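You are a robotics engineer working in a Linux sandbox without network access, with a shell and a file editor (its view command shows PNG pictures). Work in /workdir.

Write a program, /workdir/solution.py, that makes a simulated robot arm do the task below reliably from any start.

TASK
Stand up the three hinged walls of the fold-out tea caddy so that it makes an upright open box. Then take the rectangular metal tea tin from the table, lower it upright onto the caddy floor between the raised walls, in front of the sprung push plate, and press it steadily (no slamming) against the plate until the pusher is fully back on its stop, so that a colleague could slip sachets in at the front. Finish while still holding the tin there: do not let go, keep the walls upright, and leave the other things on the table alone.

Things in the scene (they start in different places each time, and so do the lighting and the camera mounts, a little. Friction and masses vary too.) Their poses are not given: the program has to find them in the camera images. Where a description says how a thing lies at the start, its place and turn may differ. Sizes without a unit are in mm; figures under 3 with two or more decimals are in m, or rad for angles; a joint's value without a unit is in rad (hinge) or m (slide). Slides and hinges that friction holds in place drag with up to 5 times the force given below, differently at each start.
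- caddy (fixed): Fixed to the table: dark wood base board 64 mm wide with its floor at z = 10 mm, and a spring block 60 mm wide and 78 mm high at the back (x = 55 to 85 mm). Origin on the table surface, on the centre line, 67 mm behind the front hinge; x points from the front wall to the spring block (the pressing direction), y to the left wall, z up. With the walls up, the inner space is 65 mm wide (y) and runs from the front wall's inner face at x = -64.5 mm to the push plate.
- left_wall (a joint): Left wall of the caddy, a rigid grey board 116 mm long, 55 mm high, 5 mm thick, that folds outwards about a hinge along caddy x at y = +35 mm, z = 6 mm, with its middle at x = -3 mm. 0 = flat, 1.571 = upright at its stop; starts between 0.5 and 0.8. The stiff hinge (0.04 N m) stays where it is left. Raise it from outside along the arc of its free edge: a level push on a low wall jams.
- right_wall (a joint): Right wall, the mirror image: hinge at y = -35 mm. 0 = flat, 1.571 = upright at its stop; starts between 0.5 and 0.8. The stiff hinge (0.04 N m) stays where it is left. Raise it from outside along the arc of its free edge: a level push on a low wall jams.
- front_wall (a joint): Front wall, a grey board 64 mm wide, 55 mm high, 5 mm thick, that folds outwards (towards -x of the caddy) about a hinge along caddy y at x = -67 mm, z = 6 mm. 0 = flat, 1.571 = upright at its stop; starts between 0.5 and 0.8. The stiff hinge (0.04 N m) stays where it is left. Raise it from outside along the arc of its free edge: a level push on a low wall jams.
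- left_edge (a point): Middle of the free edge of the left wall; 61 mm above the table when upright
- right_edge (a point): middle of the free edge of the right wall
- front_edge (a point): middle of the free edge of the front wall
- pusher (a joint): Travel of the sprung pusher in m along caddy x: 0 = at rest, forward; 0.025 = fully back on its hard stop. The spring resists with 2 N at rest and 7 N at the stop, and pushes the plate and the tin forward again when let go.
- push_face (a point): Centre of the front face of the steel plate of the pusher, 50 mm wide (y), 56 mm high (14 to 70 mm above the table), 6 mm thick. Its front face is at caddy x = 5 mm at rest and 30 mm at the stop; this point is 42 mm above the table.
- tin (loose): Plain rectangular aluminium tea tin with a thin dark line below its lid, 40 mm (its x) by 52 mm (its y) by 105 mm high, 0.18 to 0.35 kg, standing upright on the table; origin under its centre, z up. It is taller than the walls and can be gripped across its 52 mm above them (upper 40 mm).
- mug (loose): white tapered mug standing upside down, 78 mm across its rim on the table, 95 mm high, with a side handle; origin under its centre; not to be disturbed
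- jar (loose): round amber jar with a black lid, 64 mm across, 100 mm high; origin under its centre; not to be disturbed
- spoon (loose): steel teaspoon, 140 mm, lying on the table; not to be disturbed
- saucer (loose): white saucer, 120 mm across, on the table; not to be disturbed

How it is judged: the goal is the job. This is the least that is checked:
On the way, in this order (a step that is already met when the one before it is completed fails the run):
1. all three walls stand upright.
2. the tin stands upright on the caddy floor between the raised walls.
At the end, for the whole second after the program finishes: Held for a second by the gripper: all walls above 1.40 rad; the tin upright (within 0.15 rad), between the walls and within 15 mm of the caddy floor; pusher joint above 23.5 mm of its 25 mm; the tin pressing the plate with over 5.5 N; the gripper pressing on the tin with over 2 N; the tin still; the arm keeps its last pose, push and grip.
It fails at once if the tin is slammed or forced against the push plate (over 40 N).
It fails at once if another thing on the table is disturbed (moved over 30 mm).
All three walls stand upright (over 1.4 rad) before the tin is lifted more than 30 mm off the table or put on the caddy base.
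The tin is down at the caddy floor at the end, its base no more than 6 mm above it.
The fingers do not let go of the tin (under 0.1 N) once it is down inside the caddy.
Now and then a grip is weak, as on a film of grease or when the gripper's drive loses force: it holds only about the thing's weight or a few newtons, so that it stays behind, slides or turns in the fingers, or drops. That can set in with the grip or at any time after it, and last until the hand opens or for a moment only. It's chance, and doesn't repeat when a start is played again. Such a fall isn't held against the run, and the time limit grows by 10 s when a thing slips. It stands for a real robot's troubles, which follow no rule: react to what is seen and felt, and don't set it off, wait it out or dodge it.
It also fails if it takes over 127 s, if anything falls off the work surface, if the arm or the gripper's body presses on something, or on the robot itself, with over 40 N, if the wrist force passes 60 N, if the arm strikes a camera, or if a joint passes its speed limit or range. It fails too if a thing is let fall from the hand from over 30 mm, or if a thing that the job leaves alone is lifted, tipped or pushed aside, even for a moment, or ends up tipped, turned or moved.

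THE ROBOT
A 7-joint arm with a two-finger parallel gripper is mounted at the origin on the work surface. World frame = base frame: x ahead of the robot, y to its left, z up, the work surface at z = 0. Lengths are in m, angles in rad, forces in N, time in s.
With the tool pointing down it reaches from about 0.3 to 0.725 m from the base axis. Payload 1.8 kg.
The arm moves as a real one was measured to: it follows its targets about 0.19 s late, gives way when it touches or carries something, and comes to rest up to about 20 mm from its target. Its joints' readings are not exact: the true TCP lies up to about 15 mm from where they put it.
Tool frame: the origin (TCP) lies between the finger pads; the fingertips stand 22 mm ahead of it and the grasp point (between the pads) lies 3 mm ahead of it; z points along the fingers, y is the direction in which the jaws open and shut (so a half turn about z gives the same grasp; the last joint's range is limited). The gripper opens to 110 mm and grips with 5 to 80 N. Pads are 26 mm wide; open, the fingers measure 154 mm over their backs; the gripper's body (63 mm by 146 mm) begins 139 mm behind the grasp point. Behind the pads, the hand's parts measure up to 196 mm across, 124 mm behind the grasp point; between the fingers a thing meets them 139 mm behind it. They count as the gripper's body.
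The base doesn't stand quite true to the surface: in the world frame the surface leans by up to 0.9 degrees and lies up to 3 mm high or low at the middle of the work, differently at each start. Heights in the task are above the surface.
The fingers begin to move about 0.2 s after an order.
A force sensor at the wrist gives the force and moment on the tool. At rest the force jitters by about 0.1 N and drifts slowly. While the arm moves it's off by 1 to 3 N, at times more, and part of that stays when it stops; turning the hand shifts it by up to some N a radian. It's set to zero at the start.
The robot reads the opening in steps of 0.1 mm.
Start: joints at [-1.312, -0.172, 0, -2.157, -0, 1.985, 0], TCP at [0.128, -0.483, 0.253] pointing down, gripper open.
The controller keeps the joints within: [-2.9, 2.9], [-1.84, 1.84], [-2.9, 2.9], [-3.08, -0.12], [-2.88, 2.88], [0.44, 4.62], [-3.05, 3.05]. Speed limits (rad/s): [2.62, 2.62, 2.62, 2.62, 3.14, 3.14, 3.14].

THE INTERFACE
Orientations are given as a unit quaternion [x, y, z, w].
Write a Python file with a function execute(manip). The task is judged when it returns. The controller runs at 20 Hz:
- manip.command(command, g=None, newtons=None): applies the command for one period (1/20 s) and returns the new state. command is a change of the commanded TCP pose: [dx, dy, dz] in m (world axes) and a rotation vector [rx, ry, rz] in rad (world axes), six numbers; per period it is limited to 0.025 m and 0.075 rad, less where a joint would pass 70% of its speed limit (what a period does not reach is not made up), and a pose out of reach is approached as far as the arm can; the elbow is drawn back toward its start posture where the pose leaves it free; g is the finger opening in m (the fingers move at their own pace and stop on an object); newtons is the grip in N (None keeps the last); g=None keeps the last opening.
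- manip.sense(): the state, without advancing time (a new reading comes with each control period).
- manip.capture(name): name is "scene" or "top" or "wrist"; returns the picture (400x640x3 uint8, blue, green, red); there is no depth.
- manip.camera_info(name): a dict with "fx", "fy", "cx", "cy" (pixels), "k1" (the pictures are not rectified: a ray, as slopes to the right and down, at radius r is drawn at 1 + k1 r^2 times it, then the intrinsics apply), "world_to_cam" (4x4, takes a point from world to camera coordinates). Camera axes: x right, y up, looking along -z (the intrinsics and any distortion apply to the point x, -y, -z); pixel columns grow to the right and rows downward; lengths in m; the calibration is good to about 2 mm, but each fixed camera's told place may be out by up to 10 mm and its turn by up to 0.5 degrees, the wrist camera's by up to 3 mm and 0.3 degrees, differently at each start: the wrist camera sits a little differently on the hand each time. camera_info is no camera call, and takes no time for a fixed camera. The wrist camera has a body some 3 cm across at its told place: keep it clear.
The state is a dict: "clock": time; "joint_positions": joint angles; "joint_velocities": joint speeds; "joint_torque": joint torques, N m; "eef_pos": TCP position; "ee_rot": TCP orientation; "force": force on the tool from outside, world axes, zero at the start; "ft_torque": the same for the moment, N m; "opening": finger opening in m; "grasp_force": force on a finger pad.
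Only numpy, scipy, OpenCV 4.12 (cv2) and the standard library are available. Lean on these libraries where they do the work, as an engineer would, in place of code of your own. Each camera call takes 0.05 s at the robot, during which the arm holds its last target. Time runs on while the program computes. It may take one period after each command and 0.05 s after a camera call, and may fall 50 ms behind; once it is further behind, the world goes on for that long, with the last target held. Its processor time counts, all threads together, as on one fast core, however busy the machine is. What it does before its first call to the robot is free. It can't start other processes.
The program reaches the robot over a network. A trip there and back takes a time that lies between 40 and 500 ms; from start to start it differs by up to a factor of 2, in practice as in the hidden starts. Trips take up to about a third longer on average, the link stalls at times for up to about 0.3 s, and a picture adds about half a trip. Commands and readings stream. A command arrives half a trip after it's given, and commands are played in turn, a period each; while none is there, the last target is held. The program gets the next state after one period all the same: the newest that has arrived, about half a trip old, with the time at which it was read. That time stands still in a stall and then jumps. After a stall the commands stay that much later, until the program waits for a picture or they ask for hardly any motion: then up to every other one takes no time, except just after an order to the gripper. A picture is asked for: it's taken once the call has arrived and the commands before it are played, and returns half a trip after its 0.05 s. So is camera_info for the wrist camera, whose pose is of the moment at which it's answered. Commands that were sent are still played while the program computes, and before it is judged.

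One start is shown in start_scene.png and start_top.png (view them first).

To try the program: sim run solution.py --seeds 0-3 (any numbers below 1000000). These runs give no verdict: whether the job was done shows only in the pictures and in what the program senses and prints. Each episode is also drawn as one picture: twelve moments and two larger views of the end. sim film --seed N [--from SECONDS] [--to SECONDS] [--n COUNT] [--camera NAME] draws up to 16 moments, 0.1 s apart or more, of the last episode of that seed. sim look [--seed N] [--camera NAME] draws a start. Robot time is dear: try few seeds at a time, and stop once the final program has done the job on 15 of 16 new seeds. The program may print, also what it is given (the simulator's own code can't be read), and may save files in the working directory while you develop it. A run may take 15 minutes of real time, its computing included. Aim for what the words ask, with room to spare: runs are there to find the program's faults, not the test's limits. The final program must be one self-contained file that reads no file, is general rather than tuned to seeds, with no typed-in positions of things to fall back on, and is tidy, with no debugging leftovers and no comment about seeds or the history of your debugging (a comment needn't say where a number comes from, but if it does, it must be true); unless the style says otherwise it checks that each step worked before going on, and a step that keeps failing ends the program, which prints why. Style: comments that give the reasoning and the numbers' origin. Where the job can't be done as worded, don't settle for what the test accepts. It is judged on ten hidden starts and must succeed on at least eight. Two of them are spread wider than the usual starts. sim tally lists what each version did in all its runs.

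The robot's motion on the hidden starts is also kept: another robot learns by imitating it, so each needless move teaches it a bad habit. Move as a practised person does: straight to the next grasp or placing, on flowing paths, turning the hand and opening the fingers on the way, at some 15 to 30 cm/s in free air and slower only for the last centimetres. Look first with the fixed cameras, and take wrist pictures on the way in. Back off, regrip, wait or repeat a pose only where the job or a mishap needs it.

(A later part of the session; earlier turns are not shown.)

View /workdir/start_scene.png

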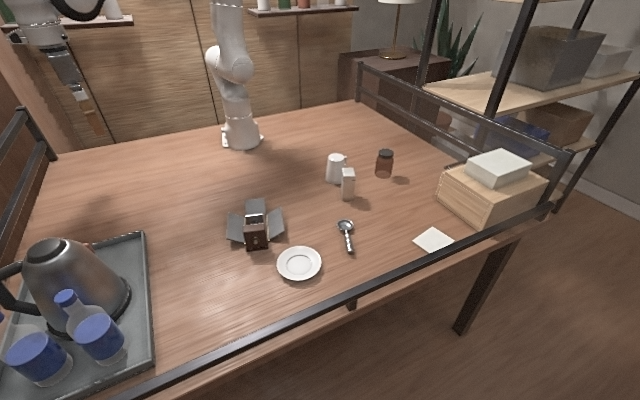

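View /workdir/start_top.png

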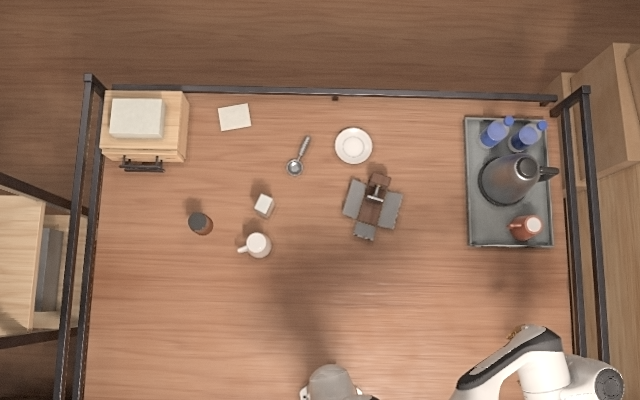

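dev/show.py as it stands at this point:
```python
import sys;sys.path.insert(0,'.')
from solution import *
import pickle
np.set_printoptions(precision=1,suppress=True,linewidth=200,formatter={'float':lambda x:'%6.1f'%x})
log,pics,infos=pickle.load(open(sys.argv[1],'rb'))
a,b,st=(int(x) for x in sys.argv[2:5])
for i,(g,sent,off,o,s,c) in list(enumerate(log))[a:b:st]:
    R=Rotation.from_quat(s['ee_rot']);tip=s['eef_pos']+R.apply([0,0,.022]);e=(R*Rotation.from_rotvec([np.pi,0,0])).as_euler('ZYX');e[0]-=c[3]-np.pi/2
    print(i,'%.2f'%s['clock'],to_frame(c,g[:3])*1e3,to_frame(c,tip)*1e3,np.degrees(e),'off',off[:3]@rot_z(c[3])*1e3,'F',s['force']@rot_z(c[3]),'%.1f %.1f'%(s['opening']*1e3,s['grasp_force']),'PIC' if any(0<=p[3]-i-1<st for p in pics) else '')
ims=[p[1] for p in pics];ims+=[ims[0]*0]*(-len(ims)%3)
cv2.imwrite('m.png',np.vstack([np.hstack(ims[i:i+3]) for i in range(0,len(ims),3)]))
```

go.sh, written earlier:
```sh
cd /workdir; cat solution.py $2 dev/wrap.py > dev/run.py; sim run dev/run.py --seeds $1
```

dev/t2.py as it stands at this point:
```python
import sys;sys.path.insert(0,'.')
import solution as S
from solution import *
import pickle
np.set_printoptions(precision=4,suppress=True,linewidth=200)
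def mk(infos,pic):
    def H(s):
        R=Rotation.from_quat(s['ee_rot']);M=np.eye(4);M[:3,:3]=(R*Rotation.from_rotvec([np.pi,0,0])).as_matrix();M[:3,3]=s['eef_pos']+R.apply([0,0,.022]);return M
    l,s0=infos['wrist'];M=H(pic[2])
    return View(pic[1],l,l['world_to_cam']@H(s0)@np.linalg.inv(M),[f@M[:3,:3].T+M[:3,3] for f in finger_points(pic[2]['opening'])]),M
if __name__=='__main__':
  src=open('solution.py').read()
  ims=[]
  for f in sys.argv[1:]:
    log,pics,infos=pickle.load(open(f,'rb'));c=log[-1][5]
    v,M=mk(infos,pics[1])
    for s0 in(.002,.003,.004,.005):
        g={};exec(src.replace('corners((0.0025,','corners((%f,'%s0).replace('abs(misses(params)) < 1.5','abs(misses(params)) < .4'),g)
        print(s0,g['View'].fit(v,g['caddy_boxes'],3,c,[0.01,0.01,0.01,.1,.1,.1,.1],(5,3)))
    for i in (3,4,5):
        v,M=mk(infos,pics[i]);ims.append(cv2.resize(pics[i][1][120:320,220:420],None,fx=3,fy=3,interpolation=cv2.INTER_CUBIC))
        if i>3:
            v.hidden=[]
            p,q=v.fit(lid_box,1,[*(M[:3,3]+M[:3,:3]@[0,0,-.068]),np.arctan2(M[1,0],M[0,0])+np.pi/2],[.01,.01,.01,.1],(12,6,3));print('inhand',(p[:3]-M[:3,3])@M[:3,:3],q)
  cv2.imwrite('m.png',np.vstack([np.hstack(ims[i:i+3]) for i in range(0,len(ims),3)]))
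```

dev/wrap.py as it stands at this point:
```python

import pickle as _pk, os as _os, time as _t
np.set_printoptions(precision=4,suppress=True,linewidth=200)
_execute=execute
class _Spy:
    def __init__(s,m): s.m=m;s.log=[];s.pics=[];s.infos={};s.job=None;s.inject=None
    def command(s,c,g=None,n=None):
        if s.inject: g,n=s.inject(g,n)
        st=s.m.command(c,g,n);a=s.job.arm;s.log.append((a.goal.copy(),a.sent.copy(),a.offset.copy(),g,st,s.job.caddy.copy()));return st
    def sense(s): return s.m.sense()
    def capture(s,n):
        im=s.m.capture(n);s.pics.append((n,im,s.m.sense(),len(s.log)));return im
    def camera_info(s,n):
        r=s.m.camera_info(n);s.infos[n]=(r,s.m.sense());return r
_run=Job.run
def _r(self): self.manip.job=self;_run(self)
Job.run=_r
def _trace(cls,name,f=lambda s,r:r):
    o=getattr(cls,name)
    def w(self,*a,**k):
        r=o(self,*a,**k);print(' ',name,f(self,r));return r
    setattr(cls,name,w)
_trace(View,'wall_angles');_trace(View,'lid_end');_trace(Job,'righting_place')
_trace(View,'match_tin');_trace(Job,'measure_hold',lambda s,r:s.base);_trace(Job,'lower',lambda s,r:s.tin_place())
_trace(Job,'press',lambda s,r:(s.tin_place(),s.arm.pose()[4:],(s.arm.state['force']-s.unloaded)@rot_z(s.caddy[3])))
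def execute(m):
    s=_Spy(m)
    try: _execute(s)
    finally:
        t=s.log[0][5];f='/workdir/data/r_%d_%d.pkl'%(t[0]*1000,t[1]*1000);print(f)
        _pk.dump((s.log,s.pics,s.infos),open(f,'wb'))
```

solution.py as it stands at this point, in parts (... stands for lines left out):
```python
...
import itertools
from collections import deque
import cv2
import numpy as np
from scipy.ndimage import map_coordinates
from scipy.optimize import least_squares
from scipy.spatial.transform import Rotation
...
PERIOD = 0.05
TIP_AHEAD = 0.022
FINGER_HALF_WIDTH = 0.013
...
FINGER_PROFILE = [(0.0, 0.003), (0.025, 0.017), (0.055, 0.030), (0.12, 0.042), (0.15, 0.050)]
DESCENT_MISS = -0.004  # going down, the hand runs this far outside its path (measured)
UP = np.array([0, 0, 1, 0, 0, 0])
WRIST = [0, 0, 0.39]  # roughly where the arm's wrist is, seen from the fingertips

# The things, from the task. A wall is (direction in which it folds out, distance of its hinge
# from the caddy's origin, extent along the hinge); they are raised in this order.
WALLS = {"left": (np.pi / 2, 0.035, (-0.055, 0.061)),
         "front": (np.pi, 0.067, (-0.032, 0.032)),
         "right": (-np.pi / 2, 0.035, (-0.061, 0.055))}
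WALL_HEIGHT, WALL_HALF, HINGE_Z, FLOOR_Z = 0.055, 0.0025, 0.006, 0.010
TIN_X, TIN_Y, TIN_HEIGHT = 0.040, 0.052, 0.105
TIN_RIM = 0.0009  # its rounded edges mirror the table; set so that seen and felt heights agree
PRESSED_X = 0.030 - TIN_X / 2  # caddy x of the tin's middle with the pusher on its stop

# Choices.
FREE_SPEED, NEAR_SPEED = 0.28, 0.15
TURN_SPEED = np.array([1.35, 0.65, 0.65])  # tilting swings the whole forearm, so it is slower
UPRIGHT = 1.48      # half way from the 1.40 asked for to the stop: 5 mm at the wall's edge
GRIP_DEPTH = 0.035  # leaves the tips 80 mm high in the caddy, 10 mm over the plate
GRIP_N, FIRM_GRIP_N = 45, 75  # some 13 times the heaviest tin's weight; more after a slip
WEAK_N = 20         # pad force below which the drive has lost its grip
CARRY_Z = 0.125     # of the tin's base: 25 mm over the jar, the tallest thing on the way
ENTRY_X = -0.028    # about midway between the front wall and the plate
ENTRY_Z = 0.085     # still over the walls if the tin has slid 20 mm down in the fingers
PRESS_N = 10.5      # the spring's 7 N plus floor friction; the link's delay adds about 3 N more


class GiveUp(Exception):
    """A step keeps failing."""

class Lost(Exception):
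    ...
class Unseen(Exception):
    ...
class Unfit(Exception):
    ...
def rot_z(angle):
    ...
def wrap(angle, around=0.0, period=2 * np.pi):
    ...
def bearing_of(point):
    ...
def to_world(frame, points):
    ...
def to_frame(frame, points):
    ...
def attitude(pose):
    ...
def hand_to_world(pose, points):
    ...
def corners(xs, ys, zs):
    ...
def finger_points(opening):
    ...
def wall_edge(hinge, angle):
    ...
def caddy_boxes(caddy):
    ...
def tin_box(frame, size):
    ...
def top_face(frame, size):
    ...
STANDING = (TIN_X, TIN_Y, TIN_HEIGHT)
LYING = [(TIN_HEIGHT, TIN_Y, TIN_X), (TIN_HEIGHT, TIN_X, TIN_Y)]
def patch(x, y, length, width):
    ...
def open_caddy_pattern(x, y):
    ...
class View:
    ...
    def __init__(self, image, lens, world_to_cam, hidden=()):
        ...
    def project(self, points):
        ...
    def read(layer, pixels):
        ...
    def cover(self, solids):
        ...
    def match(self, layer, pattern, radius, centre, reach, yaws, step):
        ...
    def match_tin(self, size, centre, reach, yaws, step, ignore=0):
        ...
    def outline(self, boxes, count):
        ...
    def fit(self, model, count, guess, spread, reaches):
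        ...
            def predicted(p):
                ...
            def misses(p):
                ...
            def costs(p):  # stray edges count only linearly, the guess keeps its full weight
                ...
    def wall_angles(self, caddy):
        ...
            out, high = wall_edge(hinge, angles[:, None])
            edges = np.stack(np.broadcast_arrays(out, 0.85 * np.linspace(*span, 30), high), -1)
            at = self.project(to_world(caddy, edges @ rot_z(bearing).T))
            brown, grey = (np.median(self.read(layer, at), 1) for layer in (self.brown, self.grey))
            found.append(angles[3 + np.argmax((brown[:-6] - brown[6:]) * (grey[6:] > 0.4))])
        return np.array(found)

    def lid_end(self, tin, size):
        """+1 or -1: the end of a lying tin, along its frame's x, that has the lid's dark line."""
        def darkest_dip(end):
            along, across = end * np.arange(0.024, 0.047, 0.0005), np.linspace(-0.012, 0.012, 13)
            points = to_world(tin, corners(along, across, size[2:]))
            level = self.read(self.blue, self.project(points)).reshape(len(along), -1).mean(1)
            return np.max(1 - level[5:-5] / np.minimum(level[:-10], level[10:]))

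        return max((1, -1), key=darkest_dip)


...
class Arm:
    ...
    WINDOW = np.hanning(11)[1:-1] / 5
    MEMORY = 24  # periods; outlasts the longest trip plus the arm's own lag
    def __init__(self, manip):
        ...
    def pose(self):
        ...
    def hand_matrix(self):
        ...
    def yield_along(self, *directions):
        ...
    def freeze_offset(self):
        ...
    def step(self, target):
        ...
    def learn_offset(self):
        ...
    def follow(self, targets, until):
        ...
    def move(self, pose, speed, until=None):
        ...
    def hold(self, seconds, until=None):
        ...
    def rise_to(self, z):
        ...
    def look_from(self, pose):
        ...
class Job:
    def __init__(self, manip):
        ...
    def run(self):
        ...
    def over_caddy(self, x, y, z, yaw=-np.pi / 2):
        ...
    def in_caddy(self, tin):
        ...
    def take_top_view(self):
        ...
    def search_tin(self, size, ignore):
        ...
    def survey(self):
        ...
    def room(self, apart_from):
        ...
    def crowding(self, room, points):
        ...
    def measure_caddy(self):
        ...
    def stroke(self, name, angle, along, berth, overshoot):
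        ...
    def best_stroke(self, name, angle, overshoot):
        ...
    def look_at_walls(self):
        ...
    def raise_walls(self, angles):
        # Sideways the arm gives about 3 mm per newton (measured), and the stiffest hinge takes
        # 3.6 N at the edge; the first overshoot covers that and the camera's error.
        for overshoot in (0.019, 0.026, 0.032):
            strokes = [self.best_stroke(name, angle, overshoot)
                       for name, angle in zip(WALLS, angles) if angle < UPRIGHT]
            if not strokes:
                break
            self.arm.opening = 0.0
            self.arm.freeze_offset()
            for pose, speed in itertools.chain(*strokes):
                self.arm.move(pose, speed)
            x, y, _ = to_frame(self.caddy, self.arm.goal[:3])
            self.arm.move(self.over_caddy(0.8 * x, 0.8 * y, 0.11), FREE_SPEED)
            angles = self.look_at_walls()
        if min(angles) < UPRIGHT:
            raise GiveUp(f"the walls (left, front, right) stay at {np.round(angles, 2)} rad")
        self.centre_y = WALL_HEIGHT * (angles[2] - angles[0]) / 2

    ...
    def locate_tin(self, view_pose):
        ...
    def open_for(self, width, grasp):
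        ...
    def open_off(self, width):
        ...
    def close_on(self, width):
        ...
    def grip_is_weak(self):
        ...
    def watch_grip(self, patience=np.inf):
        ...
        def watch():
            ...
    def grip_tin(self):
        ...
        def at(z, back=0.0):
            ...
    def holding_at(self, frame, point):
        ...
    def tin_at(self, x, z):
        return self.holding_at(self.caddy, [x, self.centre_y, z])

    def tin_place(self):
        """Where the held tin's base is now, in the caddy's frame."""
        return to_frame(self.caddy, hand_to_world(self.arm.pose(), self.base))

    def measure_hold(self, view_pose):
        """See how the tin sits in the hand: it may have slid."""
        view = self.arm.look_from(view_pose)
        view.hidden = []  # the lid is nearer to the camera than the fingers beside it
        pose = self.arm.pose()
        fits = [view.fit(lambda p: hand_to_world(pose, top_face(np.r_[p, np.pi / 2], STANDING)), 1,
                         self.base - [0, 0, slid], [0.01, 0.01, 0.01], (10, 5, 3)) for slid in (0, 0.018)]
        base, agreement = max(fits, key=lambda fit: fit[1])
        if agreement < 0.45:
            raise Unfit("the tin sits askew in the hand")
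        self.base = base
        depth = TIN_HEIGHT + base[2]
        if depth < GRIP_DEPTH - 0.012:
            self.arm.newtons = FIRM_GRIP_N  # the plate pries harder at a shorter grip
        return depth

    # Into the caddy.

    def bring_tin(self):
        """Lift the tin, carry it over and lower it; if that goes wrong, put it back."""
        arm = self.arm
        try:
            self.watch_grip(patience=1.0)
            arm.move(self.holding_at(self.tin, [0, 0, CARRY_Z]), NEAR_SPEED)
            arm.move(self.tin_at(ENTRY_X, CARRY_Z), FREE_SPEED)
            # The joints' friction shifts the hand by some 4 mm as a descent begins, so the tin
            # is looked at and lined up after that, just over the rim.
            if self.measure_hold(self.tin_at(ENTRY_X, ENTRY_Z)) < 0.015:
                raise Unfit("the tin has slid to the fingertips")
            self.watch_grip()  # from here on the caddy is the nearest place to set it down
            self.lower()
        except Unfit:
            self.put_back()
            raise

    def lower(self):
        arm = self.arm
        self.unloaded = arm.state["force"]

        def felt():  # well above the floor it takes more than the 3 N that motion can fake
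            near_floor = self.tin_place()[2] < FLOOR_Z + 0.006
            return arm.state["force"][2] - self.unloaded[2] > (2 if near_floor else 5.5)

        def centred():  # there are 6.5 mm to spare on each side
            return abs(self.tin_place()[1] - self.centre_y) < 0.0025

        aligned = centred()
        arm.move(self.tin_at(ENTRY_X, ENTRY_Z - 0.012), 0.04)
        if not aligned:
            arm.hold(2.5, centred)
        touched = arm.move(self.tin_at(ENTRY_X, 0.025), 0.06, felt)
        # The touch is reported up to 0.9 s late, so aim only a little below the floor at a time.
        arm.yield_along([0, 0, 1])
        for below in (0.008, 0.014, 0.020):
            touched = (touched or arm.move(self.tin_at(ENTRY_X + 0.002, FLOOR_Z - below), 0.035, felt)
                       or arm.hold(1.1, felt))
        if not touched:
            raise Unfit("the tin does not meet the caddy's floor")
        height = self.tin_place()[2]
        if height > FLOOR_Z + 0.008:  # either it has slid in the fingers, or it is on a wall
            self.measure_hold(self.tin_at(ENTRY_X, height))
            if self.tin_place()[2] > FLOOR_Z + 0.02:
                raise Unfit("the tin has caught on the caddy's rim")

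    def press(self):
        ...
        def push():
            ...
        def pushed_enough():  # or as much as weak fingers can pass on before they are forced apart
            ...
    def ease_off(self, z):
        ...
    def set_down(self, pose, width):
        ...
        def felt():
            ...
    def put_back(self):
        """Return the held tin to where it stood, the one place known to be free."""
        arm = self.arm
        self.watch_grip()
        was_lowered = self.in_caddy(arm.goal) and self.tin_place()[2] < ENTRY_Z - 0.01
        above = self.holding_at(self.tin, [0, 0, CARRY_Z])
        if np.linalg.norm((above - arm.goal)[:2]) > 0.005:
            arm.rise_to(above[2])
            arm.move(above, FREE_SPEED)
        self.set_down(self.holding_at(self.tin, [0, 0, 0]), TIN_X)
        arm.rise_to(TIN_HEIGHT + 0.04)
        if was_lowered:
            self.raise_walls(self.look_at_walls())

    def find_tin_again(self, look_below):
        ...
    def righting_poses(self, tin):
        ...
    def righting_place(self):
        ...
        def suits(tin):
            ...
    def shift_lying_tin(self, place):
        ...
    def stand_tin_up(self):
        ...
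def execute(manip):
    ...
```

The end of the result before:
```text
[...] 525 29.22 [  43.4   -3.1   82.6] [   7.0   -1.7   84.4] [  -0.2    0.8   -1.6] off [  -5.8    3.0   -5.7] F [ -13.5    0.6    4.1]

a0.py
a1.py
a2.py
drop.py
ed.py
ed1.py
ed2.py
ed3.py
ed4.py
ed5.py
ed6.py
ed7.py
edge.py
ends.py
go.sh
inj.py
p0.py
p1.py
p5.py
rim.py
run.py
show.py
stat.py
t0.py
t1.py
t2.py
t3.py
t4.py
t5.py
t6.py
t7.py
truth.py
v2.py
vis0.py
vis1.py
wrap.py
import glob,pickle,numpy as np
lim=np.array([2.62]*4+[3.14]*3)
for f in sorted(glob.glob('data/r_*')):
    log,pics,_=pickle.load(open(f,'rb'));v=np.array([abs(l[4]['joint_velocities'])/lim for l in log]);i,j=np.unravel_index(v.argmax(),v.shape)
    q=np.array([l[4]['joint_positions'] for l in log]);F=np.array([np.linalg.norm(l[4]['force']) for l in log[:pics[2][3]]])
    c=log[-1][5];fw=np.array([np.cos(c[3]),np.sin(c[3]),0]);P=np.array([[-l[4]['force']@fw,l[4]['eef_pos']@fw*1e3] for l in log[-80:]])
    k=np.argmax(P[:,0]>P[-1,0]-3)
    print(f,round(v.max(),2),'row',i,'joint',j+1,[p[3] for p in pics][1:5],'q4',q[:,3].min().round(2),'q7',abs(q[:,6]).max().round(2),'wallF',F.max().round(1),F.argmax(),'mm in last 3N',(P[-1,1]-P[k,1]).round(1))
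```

```bash
cd /workdir && cat > dev/ed8.py <<'E'
from ed import *
rep('''TIN_X, TIN_Y, TIN_HEIGHT =''','''INNER_HALF, RIM_Z = 0.0325, HINGE_Z + WALL_HEIGHT
TIN_X, TIN_Y, TIN_HEIGHT =''')
rep('''ENTRY_Z = 0.085     # still over the walls if the tin has slid 20 mm down in the fingers''',
'''ENTRY_Z = 0.100     # over the rim even if the loaded arm sags 15 mm and the tin slides 20 mm''')
rep('''    def lid_end(self''','''    def brightening(self, frame, xs, ys, z):
        """Sweep a line that spans xs of a frame from ys[0] to ys[1]. Returns the y at which it
        brightens most within 2 mm, and by what factor."""
        sweep = np.linspace(*ys, max(7, round(abs(ys[1] - ys[0]) * 3000)))
        lines = np.stack(np.broadcast_arrays(np.linspace(*xs, 30), sweep[:, None], z), -1)
        level = np.median(self.read(self.blue, self.project(to_world(frame, lines))), 1) + 10
        factor = level[6:] / level[:-6]
        return sweep[3 + factor.argmax()], factor.max()

    def lid_end(self''')
rep('''        self.centre_y = WALL_HEIGHT * (angles[2] - angles[0]) / 2
''','')
rep('''    def measure_hold(self, view_pose):
        """See how the tin sits in the hand: it may have slid."""
        view = self.arm.look_from(view_pose)
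''','''    def measure_hold(self, view):
        """Where the tin's base is in the hand, going by its lid: it may have slid."""
''')
rep('''        self.base = base
        depth = TIN_HEIGHT + base[2]
        if depth < GRIP_DEPTH - 0.012:
            self.arm.newtons = FIRM_GRIP_N  # the plate pries harder at a shorter grip
        return depth

    # Into the caddy.
''','''        if TIN_HEIGHT + base[2] < GRIP_DEPTH - 0.012:
            self.arm.newtons = FIRM_GRIP_N  # the plate pries harder at a shorter grip
        return base

    # Into the caddy.

    def line_up(self):
        """Measure the gap between the tin's lower edge and the right wall, both bright against
        the dark inside. The lid alone will not do: a tilt of 3 degrees is 5 mm at the base."""
        for aside in (0, 0.008):  # further left, in case the wall's top is behind the tin's edge
            view = self.arm.look_from(self.holding_at(self.caddy, [ENTRY_X, aside, ENTRY_Z]))
            self.base = self.measure_hold(view)
            if TIN_HEIGHT + self.base[2] < 0.015:
                raise Unfit("the tin has slid to the fingertips")
            x, y, z = self.tin_place()
            expected = y - TIN_Y / 2
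            wall, wall_contrast = view.brightening(self.caddy, (-0.05, 0.045),
                                                   (0.008 - INNER_HALF, -0.007 - INNER_HALF), RIM_Z)
            edge, edge_contrast = view.brightening(self.caddy, (x - 0.016, x + 0.016),
                                                   (max(wall - 0.003, expected - 0.011), expected + 0.011), z)
            if wall_contrast > 1.4:  # true edges measure over 2 and over 1.2
                self.centre_y = wall + INNER_HALF
                if edge_contrast > 1.15 and edge > wall - 0.003:
                    self.base[0] -= edge - expected  # the hand's x is the caddy's -y
                    return
        print("The tin's lower edge does not show: lowering it by its lid and by feel.")
''')
rep('''            # The joints' friction shifts the hand by some 4 mm as a descent begins, so the tin
            # is looked at and lined up after that, just over the rim.
            if self.measure_hold(self.tin_at(ENTRY_X, ENTRY_Z)) < 0.015:
                raise Unfit("the tin has slid to the fingertips")
''','''            self.line_up()
''')
rep('''            return abs(self.tin_place()[1] - self.centre_y) < 0.0025

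        aligned = centred()
        arm.move(self.tin_at(ENTRY_X, ENTRY_Z - 0.012), 0.04)
        if not aligned:
            arm.hold(2.5, centred)
''','''            return abs(self.tin_place()[1] - self.centre_y) < 0.0035

        # The correction is made on the way down, as joints that are moving do not stick.
        arm.move(self.tin_at(ENTRY_X, RIM_Z + 0.010), 0.05)
        arm.hold(2.5, centred)
''')
rep('''            self.measure_hold(self.tin_at(ENTRY_X, height))
''','''            self.base[2] = self.measure_hold(arm.look_from(self.tin_at(ENTRY_X, height)))[2]
''')
rep("self.tin_place()[2] < ENTRY_Z - 0.01","self.tin_place()[2] < RIM_Z + 0.01")
E
cat dev/ed.py; cd dev && python3 ed8.py; cd ..; python3 -c "import solution"; python3 - <<'E'
import re
s=open('/workdir/dev/wrap.py').read()
s=s.replace("_trace(Job,'measure_hold',lambda s,r:s.base)","_trace(View,'brightening');_trace(Job,'measure_hold');_trace(Job,'line_up',lambda s,r:(s.base,s.tin_place()[1]-s.centre_y))")
open('/workdir/dev/wrap.py','w').write(s)
E
grep -n "line_up" solution.py; sh dev/go.sh 35,1008,44,2
```

```text
s=open('/workdir/solution.py').read()
def rep(a,b):
    global s
    assert s.count(a)==1,a
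    s=s.replace(a,b);open('/workdir/solution.py','w').write(s)
681:    def line_up(self):
709:            self.line_up()
seed 35: ran (34.85 s, 0.17 s of it while the program computed)
  peaks (forces smoothed over 0.04 s; joint_speed as a share of its limit): {'wrist_N': 14.17, 'joint_speed': 0.51}
  printed:
      match_tin (0.9255799055099487, array([0.529, 0.341, 0.   , 2.73 ]))
      wall_angles [1.55 1.54 1.59]
      match_tin (0.9568610787391663, array([ 0.5432,  0.3398,  0.0025, -0.4116]))
      measure_hold [ 0.0009 -0.0004 -0.0697]
      brightening (np.float64(-0.03131818181818182), np.float32(2.8753452))
      brightening (np.float64(-0.015502312349976342), np.float32(1.7607288))
      line_up (array([-0.0033, -0.0004, -0.0697]), np.float64(0.009315213877160378))
      lower [-0.0248  0.0036  0.0129]
    Done: holding the tin against the pusher's stop with 13.6 N.
      press (array([0.0062, 0.0017, 0.0143]), array([ 0.0082, -0.036 ]), array([-13.5625,   2.2042,   4.9447]))
    /workdir/data/r_591_-228.pkl
seed 1008: ran (31.7 s, 0.17 s of it while the program computed)
  peaks (forces smoothed over 0.04 s; joint_speed as a share of its limit): {'wrist_N': 14.26, 'joint_speed': 0.52}
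  printed:
      match_tin (0.9455998539924622, array([0.535, 0.149, 0.   , 1.43 ]))
      wall_angles [1.55 1.55 1.59]
      match_tin (0.9627345204353333, array([0.5299, 0.1489, 0.0076, 1.43  ]))
      measure_hold [-0.0038  0.0013 -0.0755]
      brightening (np.float64(-0.032), np.float32(3.5300803))
      brightening (np.float64(-0.028266155874038027), np.float32(2.779188))
      line_up (array([-0.0003,  0.0013, -0.0755]), np.float64(-0.002764484171889631))
      lower [-0.0264  0.0001  0.008 ]
    Done: holding the tin against the pusher's stop with 13.7 N.
      press (array([0.0063, 0.0026, 0.0089]), array([ 0.0149, -0.0283]), array([-13.6581,   0.4597,   6.6348]))
    /workdir/data/r_527_-193.pkl
seed 44: ran (34.57 s, 0.13 s of it while the program computed)
  peaks (forces smoothed over 0.04 s; joint_speed as a share of its limit): {'wrist_N': 13.59, 'joint_speed': 0.51}
  printed:
      match_tin (0.9368667602539062, array([0.562, 0.395, 0.   , 1.69 ]))
      wall_angles [1.52 1.55 1.61]
      match_tin (0.9226502776145935, array([0.5661, 0.3939, 0.0105, 1.69  ]))
      measure_hold [-0.0041  0.0023 -0.0783]
      brightening (np.float64(-0.029272727272727273), np.float32(2.9887238))
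      brightening (np.float64(-0.014622299601386368), np.float32(2.1583676))
      line_up (array([-0.0009,  0.0023, -0.0783]), np.float64(0.008151814985347063))
      lower [-0.0256  0.0035  0.0075]
    Done: holding the tin against the pusher's stop with 12.8 N.
      press (array([0.0074, 0.0039, 0.0087]), array([ 0.0064, -0.036 ]), array([-12.8083,   2.2157,   4.6017]))
    /workdir/data/r_599_-253.pkl
seed 2: ran (33.7 s, 0.12 s of it while the program computed)
  peaks (forces smoothed over 0.04 s; joint_speed as a share of its limit): {'wrist_N': 15.51, 'joint_speed': 0.46}
  printed:
      match_tin (0.935250461101532, array([0.604, 0.269, 0.   , 0.65 ]))
      wall_angles [1.53 1.54 1.6 ]
      match_tin (0.9377322196960449, array([0.602 , 0.2644, 0.0032, 0.75  ]))
      measure_hold [-0.0043 -0.0008 -0.0714]
      brightening (np.float64(-0.03097727272727273), np.float32(2.0810754))
      brightening (np.float64(-0.01974403748384778), np.float32(1.6709541))
      line_up (array([-0.0051, -0.0008, -0.0714]), np.float64(0.004732954619900408))
      lower [-0.0256  0.0019  0.0098]
    Done: holding the tin against the pusher's stop with 14.5 N.
      press (array([0.0033, 0.0008, 0.0114]), array([-0.0011, -0.0507]), array([-14.4754,   0.2935,   5.2026]))
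    /workdir/data/r_691_-172.pkl
seed 2 drawn, picture: /workdir/pics/film_48_2.png
seed 35 drawn, picture: /workdir/pics/film_48_35.png
seed 44 drawn, picture: /workdir/pics/film_48_44.png
seed 1008 drawn, picture: /workdir/pics/film_48_1008.png
4 run
```

```bash
cd /workdir && for f in 591_-228 599_-253 691_-172 527_-193; do python3 - <<E
import pickle,subprocess
log,pics,infos=pickle.load(open('data/r_$f.pkl','rb'));i=pics[4][3]
print(subprocess.run(f'python3 dev/show.py data/r_$f.pkl {i} {i+75} 5',shell=True,capture_output=True,text=True).stdout)
E
done | cut -c1-130
```

```text
462 26.36 [ -30.9    2.3  161.1] [ -35.0    6.0  163.6] [  -0.2    1.0   -1.4] off [  -4.7    0.6  -10.0] F [  -0.1   -0.2   -3.4]
467 26.61 [ -28.8   -0.5  148.4] [ -34.6    6.3  163.6] [  -0.2    1.0   -1.4] off [  -6.2    2.0  -10.1] F [   0.1   -0.1   -3.3]
472 26.86 [ -27.6   -2.1  140.7] [ -34.2    6.4  163.6] [  -0.2    1.0   -1.3] off [  -6.9    2.9  -10.1] F [  -0.3   -0.3   -4.3]
477 27.11 [ -27.6   -2.1  140.7] [ -31.1    4.0  162.4] [  -0.2    0.8   -0.8] off [  -6.9    3.3  -10.0] F [  -0.5    0.7   -3.8]
482 27.36 [ -27.6   -2.1  137.7] [ -26.3   -1.3  152.5] [  -0.3    0.3   -0.2] off [  -6.2    2.9   -9.6] F [  -0.2    0.3   -3.3]
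487 27.61 [ -27.6   -2.1  122.3] [ -25.3   -2.6  143.5] [  -0.3    0.3    0.0] off [  -5.5    2.5   -9.3] F [  -0.0    0.3   -4.1]
492 27.85 [ -27.6   -2.1  107.0] [ -24.8   -1.9  143.0] [  -0.3    0.4    0.1] off [  -5.0    2.5   -9.3] F [  -0.2   -0.2   -3.8]
497 28.11 [ -27.5   -2.1   92.9] [ -24.6   -1.2  139.4] [  -0.3    0.5    0.3] off [  -4.5    2.9   -9.5] F [   0.5    0.1   -2.9]
502 28.35 [ -26.7   -2.1   84.1] [ -25.1   -0.4  126.5] [  -0.3    0.5    0.4] off [  -3.9    3.2   -9.5] F [   0.7   -0.6   -3.2]
507 28.57 [ -25.9   -2.1   75.3] [ -25.6   -0.0  111.4] [  -0.3    0.5    0.4] off [  -3.5    3.6   -9.5] F [  -0.6    0.7   -3.4]
512 28.77 [ -25.6   -2.1   71.7] [ -25.8    0.2   99.8] [  -0.3    0.5    0.4] off [  -3.2    4.1   -9.6] F [  -0.3    0.6   -3.3]
517 29.12 [ -25.6   -2.1   71.7] [ -25.2    0.0   88.4] [  -0.2    0.5    0.4] off [  -2.9    4.6   -9.6] F [  -0.0   -0.8   -2.9]
522 29.36 [ -23.7   -2.1   72.0] [ -24.4   -0.4   82.7] [  -0.0    0.3    0.4] off [  -2.5    4.9   -9.6] F [   0.4    0.5   -0.3]
527 29.60 [ -13.8   -2.1   73.6] [ -24.0   -0.9   82.6] [   0.1    0.2    0.5] off [  -2.0    5.0   -9.6] F [  -0.5    0.8    0.7]
532 29.87 [  -4.0   -2.1   75.2] [ -23.9   -1.2   82.6] [   0.3    0.1    0.4] off [  -1.6    4.9   -9.6] F [  -0.4    0.8    0.7]

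471 26.12 [ -29.0    5.8  160.6] [ -32.0    9.5  162.9] [   1.5    0.7   -0.5] off [  -4.4    1.2  -10.6] F [  -0.5   -0.5   -3.3]
476 26.38 [ -30.3    2.4  149.3] [ -31.6    9.8  163.0] [   1.5    0.7   -0.5] off [  -5.6    2.5  -10.6] F [  -0.2   -0.7   -3.4]
481 26.64 [ -30.3    2.4  149.3] [ -30.3   10.0  162.8] [   1.4    0.8   -0.3] off [  -6.1    3.4  -10.6] F [   0.2   -0.5   -3.3]
486 26.90 [ -30.3    2.4  149.3] [ -27.6    5.4  159.6] [   0.5    0.5    0.3] off [  -5.7    3.6  -10.5] F [  -0.4   -0.0   -3.7]
491 27.14 [ -30.3    2.4  137.1] [ -26.9    3.3  153.4] [  -0.0    0.5    0.4] off [  -4.9    3.2  -10.1] F [  -0.1   -0.9   -3.7]
496 27.40 [ -30.3    2.4  121.7] [ -26.5    3.8  152.4] [   0.0    0.6    0.4] off [  -4.1    3.3  -10.2] F [   0.1   -0.5   -3.2]
501 27.64 [ -30.3    2.4  106.4] [ -26.8    3.8  148.5] [   0.1    0.4    0.4] off [  -3.5    3.5  -10.5] F [   0.4   -0.4   -2.8]
506 27.91 [ -29.7    2.4   96.3] [ -28.0    3.9  132.9] [   0.1    0.4    0.3] off [  -2.9    4.0  -10.7] F [  -0.1    0.4   -3.4]
511 28.15 [ -29.0    2.4   87.4] [ -28.9    3.7  117.2] [   0.0    0.3    0.2] off [  -2.6    4.2  -10.7] F [   0.1   -0.2   -3.2]
516 28.38 [ -28.3    2.4   80.3] [ -29.4    3.5  105.9] [  -0.0    0.3    0.1] off [  -2.4    4.5  -10.7] F [  -0.2    0.0   -3.8]
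521 28.66 [ -28.3    2.4   80.3] [ -28.8    3.3   97.2] [  -0.0    0.1    0.1] off [  -2.2    4.7  -10.7] F [   0.2   -0.9   -3.9]
526 28.90 [ -28.3    2.4   80.3] [ -28.4    3.1   89.2] [  -0.0    0.1    0.1] off [  -2.0    4.8  -10.7] F [  -0.1    0.2   -3.6]
531 29.15 [ -28.3    2.4   80.3] [ -28.1    2.5   85.9] [  -0.0    0.0    0.1] off [  -1.9    4.9  -10.7] F [  -0.1   -0.0   -1.2]
536 29.38 [ -18.5    2.4   81.1] [ -28.1    2.5   85.8] [  -0.0    0.0    0.1] off [  -1.8    4.8  -10.7] F [  -0.4    0.2    0.3]
541 29.62 [  -8.7    2.4   81.8] [ -28.2    2.4   85.7] [  -0.0    0.0    0.1] off [  -1.8    4.7  -10.7] F [  -0.7    0.2    1.1]

450 25.06 [ -30.5    0.3  161.6] [ -35.9    1.0  164.0] [   1.5    0.1   -0.4] off [  -4.0   -1.1   -8.6] F [  -0.1   -0.4   -2.7]
455 25.38 [ -28.5   -2.2  149.6] [ -35.8    1.4  163.9] [   1.4    0.3   -0.4] off [  -6.0   -0.9   -8.6] F [  -0.1   -0.5   -2.7]
460 25.66 [ -27.2   -3.6  142.4] [ -35.2    2.7  163.8] [   1.3    0.5   -0.3] off [  -7.1   -0.5   -8.6] F [   0.0   -0.4   -1.9]
465 25.88 [ -27.2   -3.6  142.4] [ -32.5    2.1  159.9] [   0.8    0.6   -0.1] off [  -7.5    0.0   -8.8] F [   0.5   -0.3   -2.3]
470 26.13 [ -27.2   -3.6  142.4] [ -28.7    0.2  149.8] [   0.2    0.7    0.0] off [  -7.5    0.4   -8.9] F [  -0.4   -0.1   -2.7]
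475 26.37 [ -27.2   -3.6  136.2] [ -27.6   -1.2  144.1] [  -0.0    0.5   -0.0] off [  -7.4    0.9   -8.9] F [  -0.2   -0.4   -3.2]
480 26.63 [ -27.2   -3.6  120.9] [ -27.6   -1.3  143.7] [   0.0    0.4   -0.1] off [  -7.3    1.2   -9.1] F [  -0.2   -0.7   -2.5]
485 26.89 [ -27.2   -3.6  105.6] [ -27.5   -1.6  143.6] [   0.1    0.3   -0.0] off [  -7.3    1.3   -9.1] F [  -0.1   -0.8   -2.3]
490 27.15 [ -26.9   -3.6   92.8] [ -25.5   -2.0  140.3] [   0.0    0.3    0.1] off [  -7.2    1.5   -8.9] F [   0.3   -0.2   -2.2]
495 27.40 [ -26.2   -3.6   84.0] [ -24.5   -2.5  124.7] [  -0.0    0.2    0.1] off [  -6.4    1.8   -8.9] F [  -0.5   -0.3   -2.2]
500 27.65 [ -25.4   -3.6   75.1] [ -24.7   -2.8  107.8] [  -0.1    0.2    0.0] off [  -5.9    2.0   -8.9] F [  -0.6   -0.9   -2.8]
505 27.90 [ -25.2   -3.6   73.4] [ -25.2   -3.1   95.7] [  -0.1    0.1   -0.0] off [  -5.6    2.1   -8.9] F [  -0.0   -0.0   -2.2]
510 28.15 [ -25.2   -3.6   73.4] [ -25.0   -3.3   87.5] [  -0.0    0.1    0.0] off [  -5.3    2.1   -8.9] F [  -0.1   -0.6   -2.4]
515 28.36 [ -23.3   -3.6   73.6] [ -24.8   -3.4   81.2] [  -0.0    0.0    0.0] off [  -5.1    2.2   -8.9] F [  -3.4   -0.2    8.6]
520 28.62 [ -13.4   -3.6   74.7] [ -24.1   -3.5   81.2] [  -0.0    0.0    0.1] off [  -4.8    2.2   -8.9] F [  -0.2   -0.3   -0.2]

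418 23.98 [ -31.1   -3.0  165.2] [ -32.2   -2.5  167.5] [   1.8   -0.0   -1.6] off [  -4.7    0.8   -5.9] F [   0.6    0.1   -2.7]
423 24.18 [ -30.0   -1.0  153.5] [ -32.1   -2.4  167.5] [   1.8   -0.0   -1.6] off [  -5.0    1.2   -5.9] F [   0.2    0.3   -2.5]
428 24.51 [ -29.3    0.2  143.4] [ -31.8   -2.5  167.6] [   1.8   -0.1   -1.6] off [  -5.2    1.4   -5.9] F [   0.3    0.4   -2.5]
433 24.74 [ -29.3    0.2  128.1] [ -30.6   -4.1  164.5] [   1.4   -0.4   -1.2] off [  -5.0    1.2   -5.8] F [   0.6   -0.0   -2.2]
438 25.00 [ -29.3    0.2  112.7] [ -30.2   -2.7  152.1] [   0.6   -0.4   -0.6] off [  -5.0    0.6   -5.8] F [  -0.4    0.5   -2.3]
443 25.23 [ -29.1    0.2   98.7] [ -30.5   -1.6  143.3] [   0.3   -0.3   -0.4] off [  -5.4    0.3   -6.0] F [   0.4    0.3   -1.9]
448 25.48 [ -28.4    0.2   89.8] [ -30.5   -0.7  130.1] [   0.2   -0.3   -0.3] off [  -5.6    0.1   -6.0] F [   0.4   -0.0   -1.7]
453 25.73 [ -27.6    0.2   81.0] [ -30.2   -0.1  114.6] [   0.0   -0.2   -0.2] off [  -5.8    0.1   -6.0] F [  -0.4    0.9   -1.8]
458 25.94 [ -27.3    0.2   77.5] [ -29.9    0.2  102.5] [  -0.1   -0.1   -0.2] off [  -5.9    0.1   -6.1] F [  -0.4    0.6   -2.3]
463 26.23 [ -27.3    0.2   77.5] [ -28.9    0.3   92.5] [  -0.2   -0.1   -0.1] off [  -6.0    0.2   -6.1] F [   0.4    0.5   -2.6]
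468 26.51 [ -27.3    0.2   77.5] [ -27.9    0.3   83.9] [  -0.2   -0.1   -0.1] off [  -6.0    0.2   -6.1] F [  -0.2   -0.0   -0.6]
473 26.74 [ -19.4    0.2   78.1] [ -27.3   -0.3   83.6] [  -0.3   -0.1    0.1] off [  -5.8    0.0   -6.1] F [  -0.6   -0.0    0.4]
478 27.00 [  -9.6    0.2   78.9] [ -27.3   -0.4   83.6] [  -0.3   -0.1    0.1] off [  -5.6   -0.1   -6.1] F [  -0.5   -0.1    0.5]
483 27.26 [   0.2    0.2   79.7] [ -26.7   -0.1   83.6] [  -0.3   -0.1    0.1] off [  -5.6   -0.3   -6.1] F [   0.0   -0.3   -0.7]
488 27.51 [  10.1    0.2   80.5] [ -22.5    2.4   83.7] [   0.2   -0.1    0.3] off [  -5.5    0.1   -6.1] F [  -0.7   -0.0   -0.5]
```

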